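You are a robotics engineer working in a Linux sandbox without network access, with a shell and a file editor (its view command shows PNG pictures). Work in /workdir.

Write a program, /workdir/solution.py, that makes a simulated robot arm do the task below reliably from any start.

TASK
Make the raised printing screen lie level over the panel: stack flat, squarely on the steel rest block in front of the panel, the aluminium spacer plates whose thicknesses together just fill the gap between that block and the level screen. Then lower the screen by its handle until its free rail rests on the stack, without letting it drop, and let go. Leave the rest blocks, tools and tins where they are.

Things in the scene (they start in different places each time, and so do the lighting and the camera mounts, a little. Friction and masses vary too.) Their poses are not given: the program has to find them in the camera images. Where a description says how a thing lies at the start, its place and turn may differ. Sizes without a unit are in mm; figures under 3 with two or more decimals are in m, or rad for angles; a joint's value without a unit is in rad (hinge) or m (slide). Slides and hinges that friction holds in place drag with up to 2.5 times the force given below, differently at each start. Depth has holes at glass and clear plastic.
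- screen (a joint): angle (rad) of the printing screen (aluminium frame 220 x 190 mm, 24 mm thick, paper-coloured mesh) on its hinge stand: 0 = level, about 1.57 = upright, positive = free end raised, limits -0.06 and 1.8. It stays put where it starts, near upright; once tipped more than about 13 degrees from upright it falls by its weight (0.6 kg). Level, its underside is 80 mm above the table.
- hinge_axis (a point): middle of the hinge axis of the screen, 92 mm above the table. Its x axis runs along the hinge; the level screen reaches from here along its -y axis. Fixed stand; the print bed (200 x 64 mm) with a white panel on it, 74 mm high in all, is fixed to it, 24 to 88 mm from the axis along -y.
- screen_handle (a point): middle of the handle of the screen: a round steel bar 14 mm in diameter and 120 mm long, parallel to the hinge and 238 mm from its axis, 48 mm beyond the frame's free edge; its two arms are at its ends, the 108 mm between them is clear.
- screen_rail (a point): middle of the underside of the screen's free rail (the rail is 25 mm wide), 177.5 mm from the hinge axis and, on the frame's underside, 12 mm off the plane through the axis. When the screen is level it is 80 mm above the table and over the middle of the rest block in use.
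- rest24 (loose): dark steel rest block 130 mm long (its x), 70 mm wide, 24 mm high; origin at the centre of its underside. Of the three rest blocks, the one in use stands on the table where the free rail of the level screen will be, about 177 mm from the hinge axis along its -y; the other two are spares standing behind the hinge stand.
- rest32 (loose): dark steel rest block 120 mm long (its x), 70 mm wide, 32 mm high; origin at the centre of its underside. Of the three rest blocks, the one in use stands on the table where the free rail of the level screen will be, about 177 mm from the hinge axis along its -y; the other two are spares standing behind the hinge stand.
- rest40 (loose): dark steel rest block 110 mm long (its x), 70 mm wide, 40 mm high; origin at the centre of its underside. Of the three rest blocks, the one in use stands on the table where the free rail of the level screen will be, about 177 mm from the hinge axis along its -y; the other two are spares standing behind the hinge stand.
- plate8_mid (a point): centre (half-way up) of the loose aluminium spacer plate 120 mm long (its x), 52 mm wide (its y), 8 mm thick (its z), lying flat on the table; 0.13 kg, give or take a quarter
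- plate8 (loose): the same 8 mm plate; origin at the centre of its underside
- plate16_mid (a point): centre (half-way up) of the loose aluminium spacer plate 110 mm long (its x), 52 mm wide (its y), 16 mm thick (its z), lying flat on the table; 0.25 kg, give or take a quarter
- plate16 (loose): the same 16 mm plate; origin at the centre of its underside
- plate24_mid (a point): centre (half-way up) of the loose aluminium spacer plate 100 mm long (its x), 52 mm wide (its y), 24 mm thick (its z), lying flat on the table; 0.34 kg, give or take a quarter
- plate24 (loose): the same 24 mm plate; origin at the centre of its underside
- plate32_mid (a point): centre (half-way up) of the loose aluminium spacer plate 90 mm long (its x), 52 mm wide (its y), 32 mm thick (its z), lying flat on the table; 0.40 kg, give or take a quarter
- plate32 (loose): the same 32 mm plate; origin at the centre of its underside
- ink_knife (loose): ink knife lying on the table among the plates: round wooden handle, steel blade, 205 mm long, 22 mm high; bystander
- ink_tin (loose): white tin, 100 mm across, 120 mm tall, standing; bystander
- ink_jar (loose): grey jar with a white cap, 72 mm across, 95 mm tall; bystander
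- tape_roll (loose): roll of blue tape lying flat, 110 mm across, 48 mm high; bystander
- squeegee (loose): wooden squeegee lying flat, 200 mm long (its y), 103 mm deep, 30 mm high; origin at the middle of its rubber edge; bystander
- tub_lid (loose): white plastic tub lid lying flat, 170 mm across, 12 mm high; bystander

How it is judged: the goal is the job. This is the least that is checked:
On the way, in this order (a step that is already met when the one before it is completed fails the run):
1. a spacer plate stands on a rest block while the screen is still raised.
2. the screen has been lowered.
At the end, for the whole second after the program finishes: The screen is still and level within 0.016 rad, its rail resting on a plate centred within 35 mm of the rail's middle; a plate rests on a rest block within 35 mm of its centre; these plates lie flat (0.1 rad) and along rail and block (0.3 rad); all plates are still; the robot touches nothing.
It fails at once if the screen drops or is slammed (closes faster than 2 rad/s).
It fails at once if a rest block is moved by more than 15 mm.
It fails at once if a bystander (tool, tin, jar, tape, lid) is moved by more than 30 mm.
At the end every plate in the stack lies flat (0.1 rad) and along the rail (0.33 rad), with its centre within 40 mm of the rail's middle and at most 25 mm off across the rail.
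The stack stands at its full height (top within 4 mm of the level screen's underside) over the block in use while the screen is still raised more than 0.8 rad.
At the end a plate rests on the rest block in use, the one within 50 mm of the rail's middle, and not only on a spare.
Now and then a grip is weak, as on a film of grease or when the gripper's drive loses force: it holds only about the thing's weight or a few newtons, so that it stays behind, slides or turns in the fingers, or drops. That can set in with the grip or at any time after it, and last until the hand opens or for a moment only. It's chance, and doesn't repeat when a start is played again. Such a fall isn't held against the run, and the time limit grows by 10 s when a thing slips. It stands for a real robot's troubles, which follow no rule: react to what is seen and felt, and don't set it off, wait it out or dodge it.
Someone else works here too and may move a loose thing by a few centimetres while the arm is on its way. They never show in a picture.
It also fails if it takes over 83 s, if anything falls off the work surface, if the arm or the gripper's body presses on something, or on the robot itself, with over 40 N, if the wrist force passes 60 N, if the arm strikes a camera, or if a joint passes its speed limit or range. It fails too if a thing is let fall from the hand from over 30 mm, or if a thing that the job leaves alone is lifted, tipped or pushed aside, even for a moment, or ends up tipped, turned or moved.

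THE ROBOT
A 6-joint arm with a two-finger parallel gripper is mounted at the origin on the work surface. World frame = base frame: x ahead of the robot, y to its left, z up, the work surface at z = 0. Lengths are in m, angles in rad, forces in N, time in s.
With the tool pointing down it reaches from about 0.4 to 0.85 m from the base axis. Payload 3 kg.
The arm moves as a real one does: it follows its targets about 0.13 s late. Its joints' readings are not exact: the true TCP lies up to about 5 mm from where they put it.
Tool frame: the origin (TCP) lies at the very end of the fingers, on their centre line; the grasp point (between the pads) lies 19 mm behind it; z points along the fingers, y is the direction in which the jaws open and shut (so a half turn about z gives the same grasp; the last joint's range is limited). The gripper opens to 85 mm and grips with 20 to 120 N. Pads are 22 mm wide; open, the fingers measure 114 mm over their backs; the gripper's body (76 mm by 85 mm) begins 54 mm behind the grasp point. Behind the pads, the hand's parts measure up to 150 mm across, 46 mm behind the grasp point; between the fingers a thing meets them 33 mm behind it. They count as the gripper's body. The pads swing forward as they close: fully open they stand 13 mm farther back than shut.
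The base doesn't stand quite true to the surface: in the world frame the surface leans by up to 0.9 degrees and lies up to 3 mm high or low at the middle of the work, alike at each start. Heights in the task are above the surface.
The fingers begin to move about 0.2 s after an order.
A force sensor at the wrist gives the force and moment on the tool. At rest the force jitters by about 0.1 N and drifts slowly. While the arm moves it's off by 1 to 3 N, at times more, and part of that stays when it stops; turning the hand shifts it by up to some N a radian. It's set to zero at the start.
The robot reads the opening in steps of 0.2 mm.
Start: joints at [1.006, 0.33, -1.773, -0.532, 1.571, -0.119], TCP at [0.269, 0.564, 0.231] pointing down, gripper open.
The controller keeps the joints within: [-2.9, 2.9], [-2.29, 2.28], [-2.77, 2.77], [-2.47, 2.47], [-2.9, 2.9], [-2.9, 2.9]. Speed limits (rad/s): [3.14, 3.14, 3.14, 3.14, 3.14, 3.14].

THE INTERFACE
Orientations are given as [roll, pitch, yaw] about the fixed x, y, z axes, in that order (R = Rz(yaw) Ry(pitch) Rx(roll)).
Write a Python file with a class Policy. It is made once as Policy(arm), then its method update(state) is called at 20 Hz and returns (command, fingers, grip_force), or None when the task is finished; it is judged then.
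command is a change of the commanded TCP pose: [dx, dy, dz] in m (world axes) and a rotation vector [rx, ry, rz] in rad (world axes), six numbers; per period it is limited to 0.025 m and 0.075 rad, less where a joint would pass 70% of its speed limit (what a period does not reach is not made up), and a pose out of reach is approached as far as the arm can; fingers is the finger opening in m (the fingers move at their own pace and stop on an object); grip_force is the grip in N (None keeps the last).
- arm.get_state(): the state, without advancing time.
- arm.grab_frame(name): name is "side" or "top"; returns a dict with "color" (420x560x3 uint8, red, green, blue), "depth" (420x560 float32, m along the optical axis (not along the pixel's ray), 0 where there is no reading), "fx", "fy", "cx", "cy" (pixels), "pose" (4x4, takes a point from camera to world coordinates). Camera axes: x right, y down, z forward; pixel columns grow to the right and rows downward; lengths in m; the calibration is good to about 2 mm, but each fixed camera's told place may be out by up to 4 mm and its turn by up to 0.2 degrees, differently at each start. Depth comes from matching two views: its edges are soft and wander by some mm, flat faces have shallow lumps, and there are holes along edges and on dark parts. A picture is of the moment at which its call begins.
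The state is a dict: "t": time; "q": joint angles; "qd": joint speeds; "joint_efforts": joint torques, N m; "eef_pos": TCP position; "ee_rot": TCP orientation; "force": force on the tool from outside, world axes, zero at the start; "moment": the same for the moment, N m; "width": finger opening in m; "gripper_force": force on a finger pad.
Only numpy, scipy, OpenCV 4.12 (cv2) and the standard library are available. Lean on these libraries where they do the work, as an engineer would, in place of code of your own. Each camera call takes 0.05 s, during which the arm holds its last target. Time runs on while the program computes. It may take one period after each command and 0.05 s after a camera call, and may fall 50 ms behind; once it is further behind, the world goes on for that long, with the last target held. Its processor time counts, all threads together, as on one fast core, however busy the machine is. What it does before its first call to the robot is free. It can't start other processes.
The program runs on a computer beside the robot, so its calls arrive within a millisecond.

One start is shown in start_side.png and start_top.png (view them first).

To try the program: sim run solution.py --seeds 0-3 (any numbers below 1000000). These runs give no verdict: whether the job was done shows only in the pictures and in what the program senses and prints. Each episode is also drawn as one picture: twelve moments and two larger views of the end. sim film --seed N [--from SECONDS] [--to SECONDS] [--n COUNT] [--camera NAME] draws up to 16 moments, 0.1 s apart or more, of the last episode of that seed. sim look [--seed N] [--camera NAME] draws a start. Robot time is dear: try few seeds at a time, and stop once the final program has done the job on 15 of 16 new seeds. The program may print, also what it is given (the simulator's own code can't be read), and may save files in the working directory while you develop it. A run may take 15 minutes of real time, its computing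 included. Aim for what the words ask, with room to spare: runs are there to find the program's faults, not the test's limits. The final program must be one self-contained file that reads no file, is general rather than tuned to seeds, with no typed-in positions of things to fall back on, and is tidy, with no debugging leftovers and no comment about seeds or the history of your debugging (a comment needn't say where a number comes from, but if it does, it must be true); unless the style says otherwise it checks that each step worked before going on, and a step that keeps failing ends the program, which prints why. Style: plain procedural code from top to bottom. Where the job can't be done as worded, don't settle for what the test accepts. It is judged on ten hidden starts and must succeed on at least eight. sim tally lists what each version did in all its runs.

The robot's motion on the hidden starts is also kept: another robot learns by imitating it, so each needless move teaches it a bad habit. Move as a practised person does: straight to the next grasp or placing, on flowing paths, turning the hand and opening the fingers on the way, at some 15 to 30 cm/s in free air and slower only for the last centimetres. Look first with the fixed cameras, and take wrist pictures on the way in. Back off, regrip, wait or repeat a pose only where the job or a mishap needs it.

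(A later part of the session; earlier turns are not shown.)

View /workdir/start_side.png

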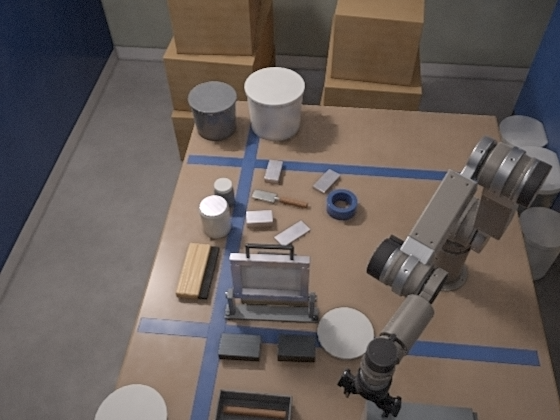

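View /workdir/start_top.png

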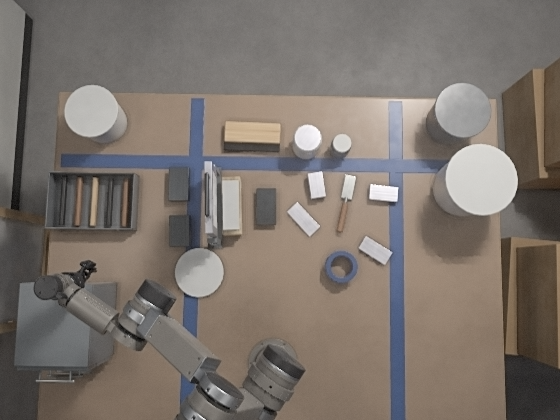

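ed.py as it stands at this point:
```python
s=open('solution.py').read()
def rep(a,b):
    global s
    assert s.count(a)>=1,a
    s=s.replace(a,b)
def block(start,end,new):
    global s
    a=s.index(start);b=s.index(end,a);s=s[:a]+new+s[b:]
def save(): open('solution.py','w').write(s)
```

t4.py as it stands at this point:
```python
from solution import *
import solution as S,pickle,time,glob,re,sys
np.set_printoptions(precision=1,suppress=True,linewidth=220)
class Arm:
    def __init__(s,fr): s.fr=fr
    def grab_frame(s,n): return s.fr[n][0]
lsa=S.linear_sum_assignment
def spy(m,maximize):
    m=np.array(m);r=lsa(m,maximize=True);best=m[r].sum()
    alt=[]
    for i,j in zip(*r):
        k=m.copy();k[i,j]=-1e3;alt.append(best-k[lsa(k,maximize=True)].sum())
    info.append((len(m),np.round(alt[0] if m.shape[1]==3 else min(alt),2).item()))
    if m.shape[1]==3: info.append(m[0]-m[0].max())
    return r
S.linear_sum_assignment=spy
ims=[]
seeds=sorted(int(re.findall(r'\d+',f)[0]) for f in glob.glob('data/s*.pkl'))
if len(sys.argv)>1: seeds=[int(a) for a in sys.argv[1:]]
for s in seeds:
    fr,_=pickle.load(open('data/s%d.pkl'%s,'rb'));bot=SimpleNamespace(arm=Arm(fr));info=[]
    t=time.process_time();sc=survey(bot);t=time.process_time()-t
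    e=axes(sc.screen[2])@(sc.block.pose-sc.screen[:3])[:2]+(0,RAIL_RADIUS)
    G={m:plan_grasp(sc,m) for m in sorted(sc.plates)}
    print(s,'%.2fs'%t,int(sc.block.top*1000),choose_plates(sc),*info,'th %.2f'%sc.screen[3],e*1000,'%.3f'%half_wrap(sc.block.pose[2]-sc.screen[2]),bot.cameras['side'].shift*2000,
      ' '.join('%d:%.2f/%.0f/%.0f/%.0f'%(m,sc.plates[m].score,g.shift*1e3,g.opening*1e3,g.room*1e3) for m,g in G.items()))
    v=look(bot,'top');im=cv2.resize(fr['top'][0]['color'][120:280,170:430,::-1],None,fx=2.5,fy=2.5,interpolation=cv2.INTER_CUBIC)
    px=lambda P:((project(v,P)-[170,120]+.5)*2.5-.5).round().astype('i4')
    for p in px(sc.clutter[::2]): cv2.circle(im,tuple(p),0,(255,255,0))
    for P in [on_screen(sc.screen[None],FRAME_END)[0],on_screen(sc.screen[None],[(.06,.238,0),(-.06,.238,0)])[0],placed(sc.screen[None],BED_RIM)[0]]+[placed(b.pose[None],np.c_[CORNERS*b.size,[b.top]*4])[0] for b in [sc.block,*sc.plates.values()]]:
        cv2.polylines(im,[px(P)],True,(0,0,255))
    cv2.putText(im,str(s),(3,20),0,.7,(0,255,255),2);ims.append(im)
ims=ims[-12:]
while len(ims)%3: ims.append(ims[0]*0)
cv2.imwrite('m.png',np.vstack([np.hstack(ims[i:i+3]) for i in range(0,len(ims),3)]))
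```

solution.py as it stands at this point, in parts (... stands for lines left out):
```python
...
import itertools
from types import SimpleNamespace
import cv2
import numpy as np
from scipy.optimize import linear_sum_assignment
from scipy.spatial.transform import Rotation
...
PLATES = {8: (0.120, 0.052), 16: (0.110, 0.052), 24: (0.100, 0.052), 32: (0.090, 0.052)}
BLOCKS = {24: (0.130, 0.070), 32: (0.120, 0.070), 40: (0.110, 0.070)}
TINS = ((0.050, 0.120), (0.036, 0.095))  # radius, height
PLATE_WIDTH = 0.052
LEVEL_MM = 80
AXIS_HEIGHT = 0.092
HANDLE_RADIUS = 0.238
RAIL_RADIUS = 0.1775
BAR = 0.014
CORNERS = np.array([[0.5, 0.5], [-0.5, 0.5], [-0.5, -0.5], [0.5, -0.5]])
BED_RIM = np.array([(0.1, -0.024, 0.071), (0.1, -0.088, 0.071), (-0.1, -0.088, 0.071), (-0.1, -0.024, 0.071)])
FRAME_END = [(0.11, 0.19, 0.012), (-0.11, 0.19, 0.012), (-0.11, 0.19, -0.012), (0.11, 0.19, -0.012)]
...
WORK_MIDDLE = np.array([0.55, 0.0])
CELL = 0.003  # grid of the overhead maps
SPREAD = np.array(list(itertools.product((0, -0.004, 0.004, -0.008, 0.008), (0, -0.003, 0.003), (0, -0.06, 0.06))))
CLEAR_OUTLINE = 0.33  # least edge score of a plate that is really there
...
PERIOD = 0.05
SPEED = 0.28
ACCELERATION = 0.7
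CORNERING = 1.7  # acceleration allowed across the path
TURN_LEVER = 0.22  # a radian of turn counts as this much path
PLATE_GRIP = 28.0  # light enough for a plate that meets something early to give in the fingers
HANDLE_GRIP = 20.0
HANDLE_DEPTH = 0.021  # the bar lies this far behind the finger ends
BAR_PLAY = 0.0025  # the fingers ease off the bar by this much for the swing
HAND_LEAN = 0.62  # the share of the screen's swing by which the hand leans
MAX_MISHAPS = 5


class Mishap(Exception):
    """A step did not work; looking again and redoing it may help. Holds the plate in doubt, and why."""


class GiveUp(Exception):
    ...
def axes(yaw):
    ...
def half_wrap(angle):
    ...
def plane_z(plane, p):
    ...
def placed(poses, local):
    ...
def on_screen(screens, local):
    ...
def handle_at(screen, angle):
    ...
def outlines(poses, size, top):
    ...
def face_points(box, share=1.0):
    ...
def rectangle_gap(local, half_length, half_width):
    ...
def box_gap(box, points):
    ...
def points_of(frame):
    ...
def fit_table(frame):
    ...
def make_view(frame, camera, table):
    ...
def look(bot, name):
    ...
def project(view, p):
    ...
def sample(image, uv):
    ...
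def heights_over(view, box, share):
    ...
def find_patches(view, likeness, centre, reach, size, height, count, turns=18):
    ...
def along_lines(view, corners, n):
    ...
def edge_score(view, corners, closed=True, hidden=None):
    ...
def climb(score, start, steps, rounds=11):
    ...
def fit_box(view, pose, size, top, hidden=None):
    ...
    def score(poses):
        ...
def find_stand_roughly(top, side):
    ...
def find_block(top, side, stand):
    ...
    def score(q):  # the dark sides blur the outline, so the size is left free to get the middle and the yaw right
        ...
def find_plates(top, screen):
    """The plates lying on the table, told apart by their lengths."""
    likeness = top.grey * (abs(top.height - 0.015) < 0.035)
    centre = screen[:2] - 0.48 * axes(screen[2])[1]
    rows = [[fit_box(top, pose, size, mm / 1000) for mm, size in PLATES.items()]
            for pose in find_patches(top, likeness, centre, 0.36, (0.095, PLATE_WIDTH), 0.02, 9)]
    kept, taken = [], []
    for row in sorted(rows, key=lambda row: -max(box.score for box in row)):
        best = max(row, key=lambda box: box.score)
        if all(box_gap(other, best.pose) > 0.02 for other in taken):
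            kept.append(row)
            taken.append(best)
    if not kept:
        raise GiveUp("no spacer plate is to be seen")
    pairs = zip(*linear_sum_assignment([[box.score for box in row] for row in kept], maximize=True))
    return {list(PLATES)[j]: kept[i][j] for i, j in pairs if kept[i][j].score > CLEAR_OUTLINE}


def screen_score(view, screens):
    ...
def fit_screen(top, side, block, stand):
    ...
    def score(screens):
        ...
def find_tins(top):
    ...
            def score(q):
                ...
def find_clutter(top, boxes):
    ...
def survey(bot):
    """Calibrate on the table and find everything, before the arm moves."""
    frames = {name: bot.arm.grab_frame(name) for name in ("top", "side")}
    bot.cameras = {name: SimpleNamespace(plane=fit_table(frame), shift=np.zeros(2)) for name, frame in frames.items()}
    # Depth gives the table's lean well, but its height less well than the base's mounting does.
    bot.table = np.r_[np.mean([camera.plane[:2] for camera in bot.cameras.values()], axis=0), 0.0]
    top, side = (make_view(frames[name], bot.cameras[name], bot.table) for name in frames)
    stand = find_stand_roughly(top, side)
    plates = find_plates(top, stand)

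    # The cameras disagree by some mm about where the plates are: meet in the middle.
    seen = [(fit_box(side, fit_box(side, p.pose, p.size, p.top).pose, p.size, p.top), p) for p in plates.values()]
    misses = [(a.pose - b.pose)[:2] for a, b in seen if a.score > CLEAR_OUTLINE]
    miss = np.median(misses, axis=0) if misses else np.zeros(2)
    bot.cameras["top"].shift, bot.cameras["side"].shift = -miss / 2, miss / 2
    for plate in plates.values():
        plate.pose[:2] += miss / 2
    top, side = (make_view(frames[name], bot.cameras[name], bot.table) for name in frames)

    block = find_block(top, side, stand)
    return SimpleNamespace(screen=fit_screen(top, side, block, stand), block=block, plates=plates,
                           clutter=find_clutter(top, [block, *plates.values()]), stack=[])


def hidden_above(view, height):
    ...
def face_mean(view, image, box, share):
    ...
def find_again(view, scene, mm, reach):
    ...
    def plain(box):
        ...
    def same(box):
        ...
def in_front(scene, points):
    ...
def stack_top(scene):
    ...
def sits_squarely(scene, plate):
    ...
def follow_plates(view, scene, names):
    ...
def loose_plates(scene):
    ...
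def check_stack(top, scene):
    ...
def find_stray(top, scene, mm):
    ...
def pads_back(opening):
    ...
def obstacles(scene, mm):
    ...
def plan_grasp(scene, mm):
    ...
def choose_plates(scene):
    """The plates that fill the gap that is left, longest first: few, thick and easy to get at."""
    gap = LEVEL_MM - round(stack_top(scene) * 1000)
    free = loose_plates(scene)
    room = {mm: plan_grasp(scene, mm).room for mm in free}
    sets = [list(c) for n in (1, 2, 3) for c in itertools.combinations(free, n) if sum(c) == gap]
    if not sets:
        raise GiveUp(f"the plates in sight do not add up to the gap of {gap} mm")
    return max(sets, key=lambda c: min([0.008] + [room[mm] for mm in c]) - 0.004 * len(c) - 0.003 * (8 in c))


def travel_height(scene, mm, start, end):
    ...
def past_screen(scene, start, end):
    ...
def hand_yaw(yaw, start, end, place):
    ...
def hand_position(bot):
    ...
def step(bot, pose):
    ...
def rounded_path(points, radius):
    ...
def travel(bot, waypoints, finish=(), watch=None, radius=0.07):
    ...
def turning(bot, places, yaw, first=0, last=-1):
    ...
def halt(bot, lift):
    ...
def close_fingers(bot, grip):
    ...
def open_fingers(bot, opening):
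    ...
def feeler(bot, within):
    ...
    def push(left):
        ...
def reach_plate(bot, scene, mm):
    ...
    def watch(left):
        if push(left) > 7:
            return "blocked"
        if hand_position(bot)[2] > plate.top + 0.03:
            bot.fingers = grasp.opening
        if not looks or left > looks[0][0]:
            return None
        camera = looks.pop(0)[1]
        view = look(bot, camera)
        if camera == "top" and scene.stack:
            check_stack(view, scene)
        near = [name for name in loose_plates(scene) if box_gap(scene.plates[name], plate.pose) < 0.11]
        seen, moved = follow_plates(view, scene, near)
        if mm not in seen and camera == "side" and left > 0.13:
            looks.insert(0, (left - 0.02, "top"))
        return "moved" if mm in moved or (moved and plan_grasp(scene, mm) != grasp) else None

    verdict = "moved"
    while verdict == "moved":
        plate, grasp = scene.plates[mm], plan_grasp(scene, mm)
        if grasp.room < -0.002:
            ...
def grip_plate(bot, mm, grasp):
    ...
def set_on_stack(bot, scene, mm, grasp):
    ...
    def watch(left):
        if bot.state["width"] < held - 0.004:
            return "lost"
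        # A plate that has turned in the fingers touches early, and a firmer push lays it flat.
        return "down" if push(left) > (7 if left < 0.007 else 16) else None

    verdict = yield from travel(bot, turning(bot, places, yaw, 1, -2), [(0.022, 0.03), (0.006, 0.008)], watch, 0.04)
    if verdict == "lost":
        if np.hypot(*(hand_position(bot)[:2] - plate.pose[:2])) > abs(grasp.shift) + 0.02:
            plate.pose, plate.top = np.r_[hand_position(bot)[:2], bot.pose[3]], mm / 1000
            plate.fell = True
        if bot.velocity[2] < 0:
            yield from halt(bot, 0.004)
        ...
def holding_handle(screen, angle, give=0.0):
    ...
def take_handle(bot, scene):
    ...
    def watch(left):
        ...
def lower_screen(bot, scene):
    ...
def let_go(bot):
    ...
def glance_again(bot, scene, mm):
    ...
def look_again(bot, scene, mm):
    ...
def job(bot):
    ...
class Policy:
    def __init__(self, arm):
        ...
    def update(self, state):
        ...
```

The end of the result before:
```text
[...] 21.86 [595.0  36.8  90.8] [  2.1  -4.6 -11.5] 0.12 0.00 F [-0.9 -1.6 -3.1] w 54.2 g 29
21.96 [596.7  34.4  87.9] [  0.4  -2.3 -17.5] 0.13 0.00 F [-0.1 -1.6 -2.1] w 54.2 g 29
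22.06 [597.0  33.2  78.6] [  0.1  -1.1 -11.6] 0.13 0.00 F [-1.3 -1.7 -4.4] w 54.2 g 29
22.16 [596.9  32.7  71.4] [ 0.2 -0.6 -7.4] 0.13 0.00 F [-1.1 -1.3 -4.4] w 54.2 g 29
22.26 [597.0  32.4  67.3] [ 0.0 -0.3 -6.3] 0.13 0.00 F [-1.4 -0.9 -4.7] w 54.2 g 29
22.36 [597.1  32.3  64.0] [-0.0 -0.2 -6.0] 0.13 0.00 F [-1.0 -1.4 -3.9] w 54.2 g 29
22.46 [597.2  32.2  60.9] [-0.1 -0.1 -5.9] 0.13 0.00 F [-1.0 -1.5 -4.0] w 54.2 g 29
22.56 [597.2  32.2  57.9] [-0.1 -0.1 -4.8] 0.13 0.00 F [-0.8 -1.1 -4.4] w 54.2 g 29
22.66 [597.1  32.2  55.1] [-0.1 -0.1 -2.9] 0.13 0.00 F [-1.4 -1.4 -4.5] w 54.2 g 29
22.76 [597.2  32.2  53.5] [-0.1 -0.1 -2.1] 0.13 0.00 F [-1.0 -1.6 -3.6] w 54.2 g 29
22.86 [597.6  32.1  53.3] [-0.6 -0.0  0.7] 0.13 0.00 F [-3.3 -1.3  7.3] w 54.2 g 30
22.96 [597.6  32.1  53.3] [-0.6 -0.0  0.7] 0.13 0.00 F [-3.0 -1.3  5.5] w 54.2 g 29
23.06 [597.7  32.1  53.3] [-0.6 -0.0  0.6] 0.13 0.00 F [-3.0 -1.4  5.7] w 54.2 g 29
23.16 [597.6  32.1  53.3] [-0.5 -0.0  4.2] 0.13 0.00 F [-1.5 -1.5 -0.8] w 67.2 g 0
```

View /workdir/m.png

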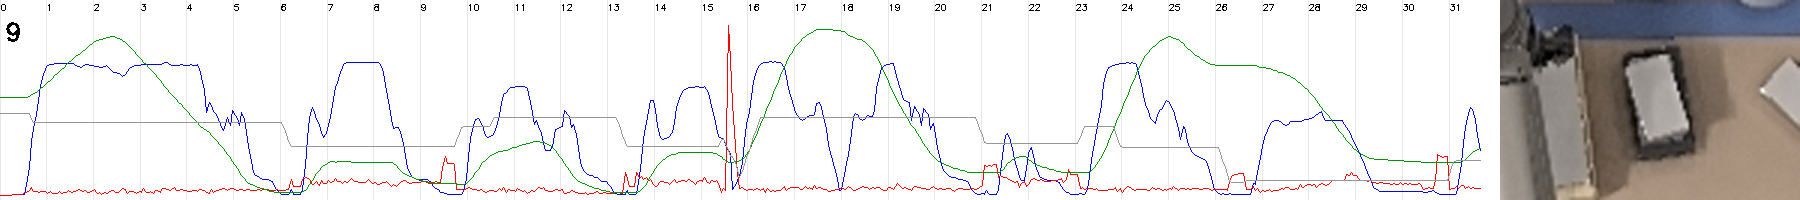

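```bash
cd /workdir; python3 - <<'E'
from ed import *
rep("""        if bot.state["width"] < held - 0.004:""","""        if bot.state["gripper_force"] < 0.2 or bot.state["width"] < held - 0.004:""")
rep("""        if bot.velocity[2] < 0:
            yield from halt(bot, 0.004)""","""        if bot.velocity[2] < -0.001:
            yield from halt(bot, 0.01)""")
rep("""    sets = [list(c) for n in (1, 2, 3) for c in itertools.combinations(free, n) if sum(c) == gap]
    if not sets:
        raise GiveUp(f"the plates in sight do not add up to the gap of {gap} mm")""","""    free = [mm for mm in free if room[mm] > LEAST_ROOM]
    sets = [list(c) for n in (1, 2, 3) for c in itertools.combinations(free, n) if sum(c) == gap]
    if not sets:
        raise GiveUp(f"the plates that can be gripped, {free}, cannot fill the gap of {gap} mm")""")
rep("grasp.room < -0.002","grasp.room <= LEAST_ROOM")
rep("MAX_MISHAPS = 5","LEAST_ROOM = -0.005  # the hand's outline in plan_grasp is on the generous side\nMAX_MISHAPS = 5")
rep("# Depth gives the table's lean well, but its height less well than the base's mounting does.","# Depth is biased by more than the table's height can be out, so only the lean is taken from it.")
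rep("""    pairs = zip(*linear_sum_assignment([[box.score for box in row] for row in kept], maximize=True))
""","""    # The knife's blade is as grey as a plate, but does not fill a plate's outline.
    merit = [[box.score * face_mean(top, top.grey, box, 0.9) for box in row] for row in kept]
    pairs = zip(*linear_sum_assignment(merit, maximize=True))
""")
save()
E
sed -i 's/info.append((len(m),np.round(alt\[0\] if m.shape\[1\]==3 else min(alt),2).item()))/info.append("%d:%.2f"%(len(m),alt[0] if m.shape[1]==3 else min(alt)))/' t4.py; python3 t4.py | cut -c1-200; cat solution.py | sed -n '395,900p'
```

```text
0 0.27s 32 [16, 32] 6:0.18 3:6.86 [-2.4  0.  -5. ] th 1.48 [ 3.5 -2.4] -0.012 [-7.5  2. ] 8:0.49/0/76/11 16:0.54/0/82/15 24:0.55/0/82/15 32:0.52/0/70/9
1 0.26s 24 [24, 32] 6:0.16 3:10.58 [  0.   -4.7 -17.9] th 1.58 [-0.  -4.2] 0.003 [ 1.5 -8.6] 8:0.48/44/76/9 16:0.49/0/82/15 24:0.54/0/82/15 32:0.54/0/82/15
2 0.24s 40 [16, 24] 7:0.10 3:14.91 [-16.4  -5.4   0. ] th 1.56 [-0.7 -6.7] 0.012 [3.4 7.3] 8:0.46/0/82/15 16:0.48/0/82/15 24:0.55/0/82/15 32:0.55/0/82/14
3 0.24s 24 [24, 32] 6:0.09 3:4.34 [  0.   -4.8 -17.2] th 1.66 [-3.8 -5.7] 0.002 [-0.5  0.2] 8:0.42/-40/82/12 16:0.50/0/82/14 24:0.51/0/82/15 32:0.58/0/82/15
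4 0.24s 24 [24, 32] 6:0.15 3:10.69 [  0.   -7.9 -22.5] th 1.58 [ 2.  -4.3] -0.012 [4.6 6.8] 8:0.48/0/82/15 16:0.53/0/82/15 24:0.54/0/82/15 32:0.59/0/82/15
5 0.25s 32 [16, 32] 6:0.11 3:8.24 [-1.8  0.  -7.9] th 1.68 [-4.9  3.3] 0.006 [3.3 1.9] 8:0.43/0/82/15 16:0.59/0/82/15 24:0.51/0/82/15 32:0.57/-4/82/12
6 0.25s 40 [16, 24] 6:0.14 3:14.92 [-12.8  -4.6   0. ] th 1.59 [ 8.9 -2.5] 0.038 [1.6 4.2] 8:0.46/0/82/15 16:0.51/0/82/15 24:0.50/0/82/15 32:0.53/0/82/-8
7 0.24s 40 [16, 24] 6:0.17 3:13.19 [-18.   -6.6   0. ] th 1.61 [-0.3 -3.1] 0.027 [2.3 1.8] 8:0.49/0/82/15 16:0.54/0/82/15 24:0.49/0/82/15 32:0.58/0/82/15
8 0.24s 40 [16, 24] 6:0.18 3:9.95 [-6.6 -2.1  0. ] th 1.54 [ 4.  -3.6] -0.004 [-3.2 -5.7] 8:0.50/0/76/12 16:0.53/0/82/15 24:0.58/0/82/15 32:0.54/0/82/15
9 0.25s 24 [24, 32] 6:0.13 3:13.70 [  0.   -6.  -18.1] th 1.51 [ 3.4 -1.9] 0.022 [-3.2 10.1] 8:0.48/0/76/11 16:0.48/0/82/15 24:0.51/0/76/11 32:0.50/0/82/15
10 0.25s 40 [8, 32] 6:0.18 3:15.34 [-10.   -2.3   0. ] th 1.58 [ 0.7 -6.4] 0.030 [-0.9  7.2] 8:0.49/0/82/15 16:0.58/0/82/15 24:0.53/-36/82/-2 32:0.62/0/82/15
14 0.25s 40 [16, 24] 7:0.17 3:13.24 [-6.8 -2.1  0. ] th 1.55 [ 5.2 -4.5] 0.014 [ 4.9 -3.5] 8:0.55/0/82/15 16:0.51/0/82/15 24:0.56/0/76/9 32:0.55/0/82/15
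18 0.26s 32 [16, 32] 6:0.15 3:9.07 [-2.2  0.  -4.5] th 1.66 [ 8.6 -0.4] 0.021 [-0.5  6.4] 8:0.46/0/82/15 16:0.54/-32/82/13 24:0.51/0/82/15 32:0.58/-28/82/8
20 0.24s 40 [16, 24] 6:0.14 3:7.18 [-3.6  0.  -3.1] th 1.53 [10.1  0.1] -0.005 [5.6 0.6] 8:0.46/0/82/15 16:0.50/0/82/15 24:0.53/0/76/10 32:0.50/0/82/15
28 0.24s 40 [16, 24] 6:0.20 3:11.48 [-9.6 -2.9  0. ] th 1.60 [-2.5 -3.7] 0.009 [ 1.8 -2.7] 8:0.49/0/82/15 16:0.58/-20/82/8 24:0.52/0/82/15 32:0.62/0/82/15
33 0.25s 40 [16, 24] 6:0.13 3:11.78 [-6.5 -0.8  0. ] th 1.68 [ 1.2 -5.4] 0.039 [-3.2  4.3] 8:0.44/0/82/15 16:0.47/0/82/14 24:0.54/0/82/15 32:0.53/0/76/12
34 0.25s 24 [24, 32] 7:0.19 3:5.42 [ 0.  -0.9 -9.1] th 1.54 [-1.7  3.8] 0.009 [-6.   2.5] 8:0.53/4/76/11 16:0.55/0/82/15 24:0.58/0/82/15 32:0.52/0/82/15
37 0.24s 32 [16, 32] 6:0.13 3:8.22 [-1.6  0.  -6.5] th 1.68 [-3.5 -5.3] 0.039 [ 1.1 -2.3] 8:0.47/0/82/15 16:0.58/-40/82/-1 24:0.57/0/82/11 32:0.51/0/82/15
    """
    plate = scene.plates[mm]
    hidden = hidden_above(view, plate.top)
    likeness = view.grey * (1 - hidden)
    others = [box for name, box in scene.plates.items() if name != mm and name not in scene.stack]

    def plain(box):
        shown = 1 - face_mean(view, hidden, box, 1.0)
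        return (box.score > CLEAR_OUTLINE and shown > 0.55
                and face_mean(view, likeness, box, 0.8) > 0.85 * (1 - face_mean(view, hidden, box, 0.8))
                and all(box_gap(other, face_points(box, 0.5)).min() > 0 for other in others))

    def same(box):
        return np.hypot(*(box.pose - plate.pose)[:2]) < 0.008 and abs(half_wrap(box.pose[2] - plate.pose[2])) < 0.12

    near = fit_box(view, plate.pose, plate.size, plate.top, hidden)
    starts = find_patches(view, likeness + 0.4 * hidden, plate.pose, reach, plate.size, plate.top, 2)
    fits = [near] + [fit_box(view, pose, plate.size, plate.top, hidden) for pose in starts]
    best = max(filter(plain, fits), key=lambda box: box.score, default=None)
    if best is None:
        return None
    as_before = edge_score(view, outlines(plate.pose + 0.35 * SPREAD, plate.size, plate.top), hidden=hidden).max()
    return plate if same(best) or as_before > 0.85 * best.score else best


def in_front(scene, points):
    """How far points lie from the hinge, on the side where the screen comes down."""
    return (scene.screen[:2] - points[..., :2]) @ axes(scene.screen[2])[1]


def stack_top(scene):
    return scene.block.top + sum(scene.stack) / 1000


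def sits_squarely(scene, plate):
    off = axes(scene.block.pose[2]) @ (plate.pose - scene.block.pose)[:2]
    return abs(off[0]) < 0.02 and abs(off[1]) < 0.014 and abs(half_wrap(plate.pose[2] - scene.block.pose[2])) < 0.12


def follow_plates(view, scene, names):
    """Update these loose plates from a picture. Returns those that are in sight, and those that have moved."""
    found = {mm: find_again(view, scene, mm, 0.065) for mm in names}
    seen = [mm for mm in names if found[mm]]
    moved = [mm for mm in seen if found[mm] is not scene.plates[mm]]
    for mm in moved:
        print(f"the {mm} mm plate has moved")
        scene.plates[mm] = found[mm]
    return seen, moved


def loose_plates(scene):
    return sorted(set(scene.plates) - set(scene.stack))


def check_stack(top, scene):
    """Raise a mishap if the plate last put down is in sight and is amiss."""
    mm = scene.stack[-1]
    plate = scene.plates[mm]
    if face_mean(top, hidden_above(top, plate.top + 0.02), plate, 1.0) < 0.15:
        seen = find_again(top, scene, mm, 0.04)
        if seen is None or not sits_squarely(scene, seen):
            scene.stack.pop()
            raise Mishap(mm, f"the {mm} mm plate does not sit squarely on the block")


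def find_stray(top, scene, mm):
    """A plate that may have fallen: anywhere about, and perhaps on top of something."""
    size, thickness, block = PLATES[mm], mm / 1000, scene.block
    stacked = stack_top(scene) + thickness
    others = [scene.plates[name] for name in loose_plates(scene) if name != mm]
    likeness = top.grey * (top.height < 0.11)
    lighter = likeness * (top.light > 1.3 * block.light)
    starts = [(pose, thickness) for pose in find_patches(top, likeness, scene.plates[mm].pose, 0.2, size, thickness, 8)]
    starts += [(pose, stacked) for pose in find_patches(top, lighter, block.pose, 0.1, size, stacked, 2)]
    fits = []
    for pose, guess in starts:
        rough = fit_box(top, pose, size, guess)
        height = np.median(heights_over(top, rough, 0.6))
        if box_gap(block, rough.pose) < 0 and height > stacked - 0.008:
            height = stacked
        elif height < thickness + 0.008:
            height = thickness
        elif height > 0.11:
            continue
        place = top.eye[:2] + (rough.pose[:2] - top.eye[:2]) * (top.eye[2] - height) / (top.eye[2] - guess)
        fits.append(fit_box(top, np.r_[place, rough.pose[2]], size, height))
    below = [(box, box.top) for box in others] + [(block, stack_top(scene))]
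    fits = [fit for fit in fits if fit.score > 0.85 * CLEAR_OUTLINE and in_front(scene, fit.pose) > 0.1
            and all(box_gap(box, fit.pose) > 0 or fit.top > level + 0.006 for box, level in below)]
    return max(fits, key=lambda fit: fit.score, default=None)


# ---------------------------------------------------------------- planning

def pads_back(opening):
    """How far the finger ends stand behind the TCP at an opening."""
    return 0.013 * (opening / 0.085) ** 2.7


def obstacles(scene, mm):
    """Points (x, y, height) on everything but one plate."""
    boxes = [scene.block] + [box for name, box in scene.plates.items() if name != mm]
    return np.vstack([scene.clutter] + [face_points(box) for box in boxes])


def plan_grasp(scene, mm):
    """Where along a plate to grip it, and how wide to open, to leave the most room all round."""
    plate = scene.plates[mm]
    tips = plate.top - 0.75 * mm / 1000
    points = obstacles(scene, mm)
    points = points[(box_gap(plate, points) < 0.09) & (points[:, 2] > tips - 0.003)]
    local = (points[:, :2] - plate.pose[:2]) @ axes(plate.pose[2]).T
    options = []
    steps = int((plate.size[0] / 2 - 0.014) / 0.004)
    for shift, opening in itertools.product(np.arange(-steps, steps + 1) * 0.004, (0.082, 0.076, 0.070, 0.065)):
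        offset = local - (shift, 0)
        fingers = rectangle_gap(offset, 0.011, opening / 2 + 0.0145)
        links = rectangle_gap(offset[points[:, 2] > tips + 0.04], 0.02, 0.075)
        body = rectangle_gap(offset[points[:, 2] > tips + 0.065], 0.038, 0.043)
        room = np.r_[fingers, links, body, (opening - PLATE_WIDTH) / 2].min()
        options.append(SimpleNamespace(shift=shift, opening=opening, room=room, height=tips - pads_back(PLATE_WIDTH)))
    return max(options, key=lambda option: min(option.room, 0.01) + 0.1 * option.room - 0.15 * abs(option.shift))


def choose_plates(scene):
    """The plates that fill the gap that is left, longest first: few, thick and easy to get at."""
    gap = LEVEL_MM - round(stack_top(scene) * 1000)
    free = loose_plates(scene)
    room = {mm: plan_grasp(scene, mm).room for mm in free}
    free = [mm for mm in free if room[mm] > LEAST_ROOM]
    sets = [list(c) for n in (1, 2, 3) for c in itertools.combinations(free, n) if sum(c) == gap]
    if not sets:
        raise GiveUp(f"the plates that can be gripped, {free}, cannot fill the gap of {gap} mm")
    return max(sets, key=lambda c: min([0.008] + [room[mm] for mm in c]) - 0.004 * len(c) - 0.003 * (8 in c))


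def travel_height(scene, mm, start, end):
    """A height for the finger ends at which they, and a plate in them, pass over everything on the way."""
    points = obstacles(scene, mm)
    points = points[in_front(scene, points) > 0.125]
    way = np.linspace(start[:2], end[:2], 12)
    near = np.linalg.norm(points[:, None, :2] - way, axis=2).min(axis=1) < 0.09
    return points[near, 2].max(initial=0.03) + 0.03


def past_screen(scene, start, end):
    """Waypoints (x, y, height) over the raised screen, if it stands between two places."""
    handle = handle_at(scene.screen, scene.screen[3])
    back = axes(scene.screen[2])[1]
    before, after = (start[:2] - handle[:2]) @ back, (end[:2] - handle[:2]) @ back
    if before * after > 0:
        return []
    crossing = start[:2] + (end[:2] - start[:2]) * before / (before - after)
    crossing *= max(1.0, 0.47 / np.linalg.norm(crossing))  # the arm cannot fold much closer to its base
    heading = (end[:2] - start[:2]) / abs(before - after)
    return [np.r_[crossing + k * heading, handle[2] + 0.045] for k in (-min(0.06, abs(before) / 2), 0.06)]


def hand_yaw(yaw, start, end, place):
    """Of the hand's yaws that suit a grasp at a place, the one with the least turning on the way."""
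    options = half_wrap(yaw) + np.pi * np.array([-1, 0, 1])
    options = options[abs(np.arctan2(place[1], place[0]) - options) < 2.5]
    return options[np.argmin(abs(options - start) + abs(options - end))]


# ---------------------------------------------------------------- moving

def hand_position(bot):
    p = bot.state["eef_pos"]
    return np.r_[p[:2], p[2] - plane_z(bot.table, p)]


def step(bot, pose):
    """Command a hand pose for one period."""
    position = np.r_[pose[:2], pose[2] + plane_z(bot.table, pose)]
    lean = Rotation.from_rotvec([bot.table[1], -bot.table[0], 0])
    rotation = lean * Rotation.from_euler("xz", [np.pi + pose[4], pose[3]])
    move, turn = position - bot.position, (rotation * bot.rotation.inv()).as_rotvec()
    move *= min(1.0, 0.0249 / (np.linalg.norm(move) + 1e-9))
    turn *= min(1.0, 0.0749 / (np.linalg.norm(turn) + 1e-9))
    bot.position, bot.rotation = bot.position + move, Rotation.from_rotvec(turn) * bot.rotation
    bot.pose = np.array(pose, float)
    yield np.r_[move, turn], bot.fingers, bot.grip


def rounded_path(points, radius):
    """Closely spaced points along a polyline with its corners rounded."""
    points = points[np.r_[True, np.linalg.norm(np.diff(points, axis=0), axis=1) > 1e-5]]
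    u = np.linspace(0, 1, 16)[:, None]
    curve = [points[:1]]
    for a, b, c in zip(points, points[1:], points[2:]):
        into, out = (b + (p - b) * min(0.5, radius / np.linalg.norm(p - b)) for p in (a, c))
        curve.append((1 - u) ** 2 * into + 2 * u * (1 - u) * b + u ** 2 * out)
    curve = np.vstack(curve + [points[-1:]])
    run = np.r_[0, np.cumsum(np.linalg.norm(np.diff(curve, axis=0), axis=1))]
    even = np.linspace(0, run[-1], int(run[-1] / 0.001) + 3)
    return np.column_stack([np.interp(even, run, column) for column in curve.T]), even


def travel(bot, waypoints, finish=(), watch=None, radius=0.07):
    """Flow through hand poses, on from the present motion.

    finish lists (distance from the end, speed limit within it). watch(distance left) is called every
    period; if it returns something, the move breaks off and returns that.
    """
    scale = np.array([1, 1, 1, TURN_LEVER, TURN_LEVER])
    lead = bot.pose + bot.velocity * 0.1
    path, run = rounded_path(np.vstack([bot.pose, lead, waypoints]) * scale, radius)
    if run[-1] < 1e-4:
        return None
    ds = run[1]
    bend = np.r_[0, np.linalg.norm(np.diff(path, 2, axis=0), axis=1), 0] / ds ** 2
    speed = np.minimum(SPEED, np.sqrt(CORNERING / (bend + 1e-6)))
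    for distance, limit in finish:
        speed = np.where(run >= run[-1] - distance, np.minimum(speed, limit), speed)
    speed[0], speed[-1] = np.linalg.norm(bot.velocity * scale), 0
    gain = 2 * ACCELERATION * run
    square = np.minimum.accumulate(speed ** 2 - gain) + gain
    square = np.minimum.accumulate((square + gain)[::-1])[::-1] - gain
    speed = np.sqrt(np.maximum(square, 0))
    times = np.r_[0, np.cumsum(2 * ds / (speed[1:] + speed[:-1] + 1e-6))]

    clock = 0.0
    while clock < times[-1]:
        verdict = watch(run[-1] - np.interp(clock, times, run)) if watch else None
        if verdict:
            return verdict
        elapsed = PERIOD + np.clip(bot.arm.get_state()["t"] - bot.state["t"], 0, 0.035)  # pictures take time
        clock += elapsed
        pose = np.array([np.interp(clock, times, column) for column in path.T]) / scale
        bot.velocity = (pose - bot.pose) / elapsed
        yield from step(bot, pose)
    bot.velocity = np.zeros(5)
    return None


def turning(bot, places, yaw, first=0, last=-1):
    """Hand poses at the places, upright, turning to a yaw between two of them (0 is where the hand is)."""
    places = np.vstack([bot.pose[:3], places])
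    run = np.r_[0, np.cumsum(np.linalg.norm(np.diff(places, axis=0), axis=1) + 1e-6)]
    yaws = np.interp(run, run[[first, last]], [bot.pose[3], yaw])
    return np.c_[places, yaws, np.zeros(len(places))][1:]


def halt(bot, lift):
    """Stop at once: take the target back to a little above where the hand is."""
    bot.velocity = np.zeros(5)
    yield from step(bot, np.r_[bot.pose[:2], hand_position(bot)[2] + lift, bot.pose[3:]])


def close_fingers(bot, grip):
    """Shut the fingers until they stop on something, and return the opening."""
    bot.fingers, bot.grip = 0.0, grip
    widths = []
    while len(widths) < 30 and not (len(widths) > 6 and widths[-2] - widths[-1] < 0.0005):
        yield from step(bot, bot.pose)
        widths.append(bot.state["width"])
    return widths[-1]


def open_fingers(bot, opening):
    """Start opening, and return as soon as the fingers are free."""
    bot.fingers = opening
    free = min(bot.state["width"] + 0.005, opening - 0.001)
    for _ in range(20):
        if bot.state["width"] > free:
            break
        yield from step(bot, bot.pose)


def feeler(bot, within):
    """A gauge of how hard the hand is pushed up, zeroed as it enters the last stretch of a move."""
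    readings = []

    def push(left):
        if left > within:
            return 0.0
        readings.append(bot.state["force"][2])
        return readings[-1] - np.median(readings[:8])
    return push


# ---------------------------------------------------------------- the steps of the job

def reach_plate(bot, scene, mm):
    """Bring the open fingers down round a plate, following it if it is moved meanwhile."""
    looks = [(0.17, "side"), (0.11, "side"), (0.08, "top"), (0.05, "side")]  # (way left, camera)

    def watch(left):
        if push(left) > 7:
            return "blocked"
        if hand_position(bot)[2] > plate.top + 0.03:
            bot.fingers = grasp.opening
        if not looks or left > looks[0][0]:
            return None
        camera = looks.pop(0)[1]
        view = look(bot, camera)
        if camera == "top" and scene.stack:
            check_stack(view, scene)
        near = [name for name in loose_plates(scene) if box_gap(scene.plates[name], plate.pose) < 0.11]
        seen, moved = follow_plates(view, scene, near)
        if mm not in seen and camera == "side" and left > 0.13:
            looks.insert(0, (left - 0.02, "top"))
        return "moved" if mm in moved or (moved and plan_grasp(scene, mm) != grasp) else None

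    verdict = "moved"
    while verdict == "moved":
        plate, grasp = scene.plates[mm], plan_grasp(scene, mm)
        if grasp.room <= LEAST_ROOM:
            raise Mishap(mm, f"there is no room for the fingers beside the {mm} mm plate")
        spot = plate.pose[:2] + grasp.shift * axes(plate.pose[2])[0]
        yaw = hand_yaw(plate.pose[2], bot.pose[3], half_wrap(scene.block.pose[2]), spot)
        places = past_screen(scene, bot.pose, spot)
        height = travel_height(scene, mm, spot if places else bot.pose, spot)
        far = np.hypot(*(bot.pose[:2] - spot)) > 0.075
        hover = max(height, plate.top + 0.1)
        if not far:
            hover = np.clip(bot.pose[2], plate.top + 0.035, hover)
        rise = far and bot.pose[2] < height + 0.02
        if rise:
            places = [np.r_[bot.pose[:2], height + 0.02]] + places
        places += [np.r_[spot, hover], np.r_[spot, grasp.height]]
        beside = max(plate.top + 0.004 - grasp.height - pads_back(grasp.opening), 0.004)
        push = feeler(bot, beside + 0.02)
        verdict = yield from travel(bot, turning(bot, places, yaw, int(rise), -2), [(0.12, 0.18), (beside, 0.03)], watch, 0.05)
    if verdict == "blocked":
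        yield from halt(bot, 0.004)
        raise Mishap(mm, f"the fingers landed on something at the {mm} mm plate")
    return grasp


def grip_plate(bot, mm, grasp):
    """Close on the plate, the more firmly the farther from its middle."""
    width = yield from close_fingers(bot, PLATE_GRIP + 700 * abs(grasp.shift))
    if abs(width - PLATE_WIDTH) > 0.004:
        yield from open_fingers(bot, grasp.opening)
        raise Mishap(mm, f"the fingers closed to {width * 1000:.0f} mm on the {mm} mm plate")


def set_on_stack(bot, scene, mm, grasp):
    """Carry the gripped plate to the block, set it down by feel and let go."""
    plate, block = scene.plates[mm], scene.block
    yaw = half_wrap(block.pose[2])
    spot = block.pose[:2] + axes(yaw).T @ axes(bot.pose[3]) @ (bot.pose[:2] - plate.pose[:2])
    above_underside = grasp.height - (plate.top - mm / 1000)
    down = stack_top(scene) + above_underside
    height = max(travel_height(scene, mm, bot.pose, spot), stack_top(scene) + 0.03) + above_underside + 0.015
    places = [np.r_[bot.pose[:2], height], np.r_[spot, height], np.r_[spot, down - 0.005]]
    push = feeler(bot, 0.04)
    held = bot.state["width"]

    def watch(left):
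        if bot.state["gripper_force"] < 0.2 or bot.state["width"] < held - 0.004:
            return "lost"
        # A plate that has turned in the fingers touches early, and a firmer push lays it flat.
        return "down" if push(left) > (7 if left < 0.007 else 16) else None

    verdict = yield from travel(bot, turning(bot, places, yaw, 1, -2), [(0.022, 0.03), (0.006, 0.008)], watch, 0.04)
    if verdict == "lost":
        if np.hypot(*(hand_position(bot)[:2] - plate.pose[:2])) > abs(grasp.shift) + 0.02:
            plate.pose, plate.top = np.r_[hand_position(bot)[:2], bot.pose[3]], mm / 1000
            plate.fell = True
        if bot.velocity[2] < -0.001:
            yield from halt(bot, 0.01)
        bot.fingers = grasp.opening
        raise Mishap(mm, f"the {mm} mm plate slipped out of the fingers")
    miss = hand_position(bot)[2] - down
    yield from halt(bot, 0.0006)
    plate.pose, plate.top = block.pose.copy(), stack_top(scene) + mm / 1000
    if verdict == "down":
        scene.stack.append(mm)
    if stack_top(scene) < (LEVEL_MM - 1) / 1000:
        bot.fingers = 0.072
        yield from step(bot, bot.pose)
        follow_plates(look(bot, "top"), scene, [name for name in loose_plates(scene) if name != mm])
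    yield from open_fingers(bot, 0.072)
    if verdict is None:
        raise Mishap(mm, f"the {mm} mm plate met nothing where the stack should be")
    print(f"the {mm} mm plate is down, {miss * 1000:+.1f} mm from the height expected")


def holding_handle(screen, angle, give=0.0):
    """The hand's pose on the handle, give farther from the hinge.

    The hand leans over with the screen, so that the bar lies on a finger and does not hang by friction.
    """
    yaw, tilt = half_wrap(screen[2]), HAND_LEAN * (np.pi / 2 - angle)
    bar = on_screen(np.r_[screen[:3], angle][None], [(0, HANDLE_RADIUS + give, 0)])[0, 0]
    pointing = np.r_[axes(screen[2])[1] * np.sin(tilt), -np.cos(tilt)]
    return np.r_[bar + HANDLE_DEPTH * pointing, yaw, tilt * np.cos(yaw - screen[2])]


def take_handle(bot, scene):
    """Go up to the handle, checking the finished stack on the way, and grip it."""
    screen = scene.screen
    goal = holding_handle(screen, screen[3])
    back = axes(screen[2])[1]
    above = goal + (0, 0, 0.065, 0, 0)
    waypoints = [above, goal]
    if bot.pose[2] < goal[2]:
        clear = max(bot.pose[2], stack_top(scene)) + 0.06
        waypoints[:0] = [np.r_[bot.pose[:2], clear, bot.pose[3:]], above - np.r_[0.1 * back, 0, 0, 0]]
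    push = feeler(bot, 0.045)
    checked = False

    def watch(left):
        nonlocal checked
        if bot.pose[2] > stack_top(scene) + 0.05:
            bot.fingers = 0.05
        if not checked and left < 0.06:
            checked = True
            check_stack(look(bot, "top"), scene)
        return push(left) > 7

    if (yield from travel(bot, waypoints, [(0.03, 0.07)], watch, 0.05)):
        yield from halt(bot, 0.004)
        raise Mishap(None, "the fingers landed on the handle")
    width = yield from close_fingers(bot, HANDLE_GRIP)
    if abs(width - BAR) > 0.004:
        yield from open_fingers(bot, 0.05)
        raise Mishap(None, f"the fingers closed to {width * 1000:.0f} mm on the handle")
    # The arm is stiff and its arc is not quite the hinge's: a clamped bar would strain both.
    yield from open_fingers(bot, width + BAR_PLAY)


def lower_screen(bot, scene):
    """Swing the handle down, giving way to forces along the screen, until the rail is felt to land."""
    screen = scene.screen
    back = axes(screen[2])[1]
    unloaded = bot.state["force"]
    angle, rate, give = screen[3], 0.0, 0.0
    push = feeler(bot, 0.07)
    while push(angle) < 6:
        if angle < -0.07:
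            raise GiveUp("the rail did not meet the stack")
        strain = (bot.state["force"] - unloaded) @ np.r_[-back * np.cos(angle), np.sin(angle)]
        give += np.clip(0.0004 * (strain - np.clip(strain, -5, 5)), -0.012, 0.012) * PERIOD
        rate = min(rate + 1.8 * PERIOD, 0.7, np.sqrt(0.03 ** 2 + 2 * 0.9 * max(angle - 0.02, 0)))
        angle -= rate * PERIOD
        yield from step(bot, holding_handle(screen, angle, give))
    yield from step(bot, holding_handle(screen, angle + 0.009, give))
    return angle + (BAR_PLAY / 2 + 0.002) / HANDLE_RADIUS  # the target runs ahead by the play and the arm's lag


def let_go(bot):
    """Open the fingers and draw them straight back off the handle."""
    yield from open_fingers(bot, 0.036)
    pointing = bot.rotation.apply([0, 0, 1])
    yield from travel(bot, [bot.pose - np.r_[0.07 * pointing, 0, 0]])


def glance_again(bot, scene, mm):
    """After a failed pick: lift the hand off the plate and look from the side. True if it is lying there."""
    plate = scene.plates[mm]
    if plate.top > (mm + 1) / 1000 or plate.fell or np.hypot(*(bot.pose[:2] - plate.pose[:2])) > 0.07:
        return False
    yield from travel(bot, turning(bot, [np.r_[bot.pose[:2], plate.top + 0.095]], bot.pose[3]))
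    return bool(follow_plates(look(bot, "side"), scene, [mm])[0])


def look_again(bot, scene, mm):
    """Lift the arm out of the top camera's way, and find again the plate in doubt, or else the screen."""
    handle = handle_at(scene.screen, scene.screen[3])
    lookout = np.r_[handle[:2] + (0.0 if mm else 0.15) * axes(scene.screen[2])[1], handle[2] + 0.06]
    places = [np.r_[bot.pose[:2], max(bot.pose[2] + 0.02, 0.15)], lookout]
    if bot.pose[2] < handle[2] - 0.05:
        places.insert(1, lookout - np.r_[0.1 * axes(scene.screen[2])[1], 0])
    elif bot.pose[2] < lookout[2]:
        places[0][2] = lookout[2]
    yield from travel(bot, turning(bot, places, half_wrap(scene.screen[2]), 1))
    top = look(bot, "top")
    if mm is None:
        scene.screen = fit_screen(top, look(bot, "side"), scene.block, scene.screen)
        return
    follow_plates(top, scene, [name for name in loose_plates(scene) if name != mm])
    seen = find_stray(top, scene, mm)
    if seen is None:
        print(f"the {mm} mm plate is not to be found")
        del scene.plates[mm]
    else:
        scene.plates[mm] = seen
        if sits_squarely(scene, seen) and abs(seen.top - stack_top(scene) - mm / 1000) < 0.001:
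            scene.stack.append(mm)
    scene.clutter = find_clutter(top, [scene.block, *scene.plates.values()])


def job(bot):
    scene = survey(bot)
    bot.pose = np.r_[hand_position(bot), bot.state["ee_rot"][2], 0.0]
    print(f"the rest block is {scene.block.top * 1000:.0f} mm high: stacking plates {choose_plates(scene)}")

    doubted = []
    while True:
        try:
            while stack_top(scene) < (LEVEL_MM - 1) / 1000:
                mm = choose_plates(scene)[0]
                grasp = yield from reach_plate(bot, scene, mm)
                yield from grip_plate(bot, mm, grasp)
                yield from set_on_stack(bot, scene, mm, grasp)
            yield from take_handle(bot, scene)
            break
        except Mishap as mishap:
            mm, reason = mishap.args
            print(reason)
            if len(doubted) == MAX_MISHAPS:
                raise GiveUp("too many steps have failed")
```

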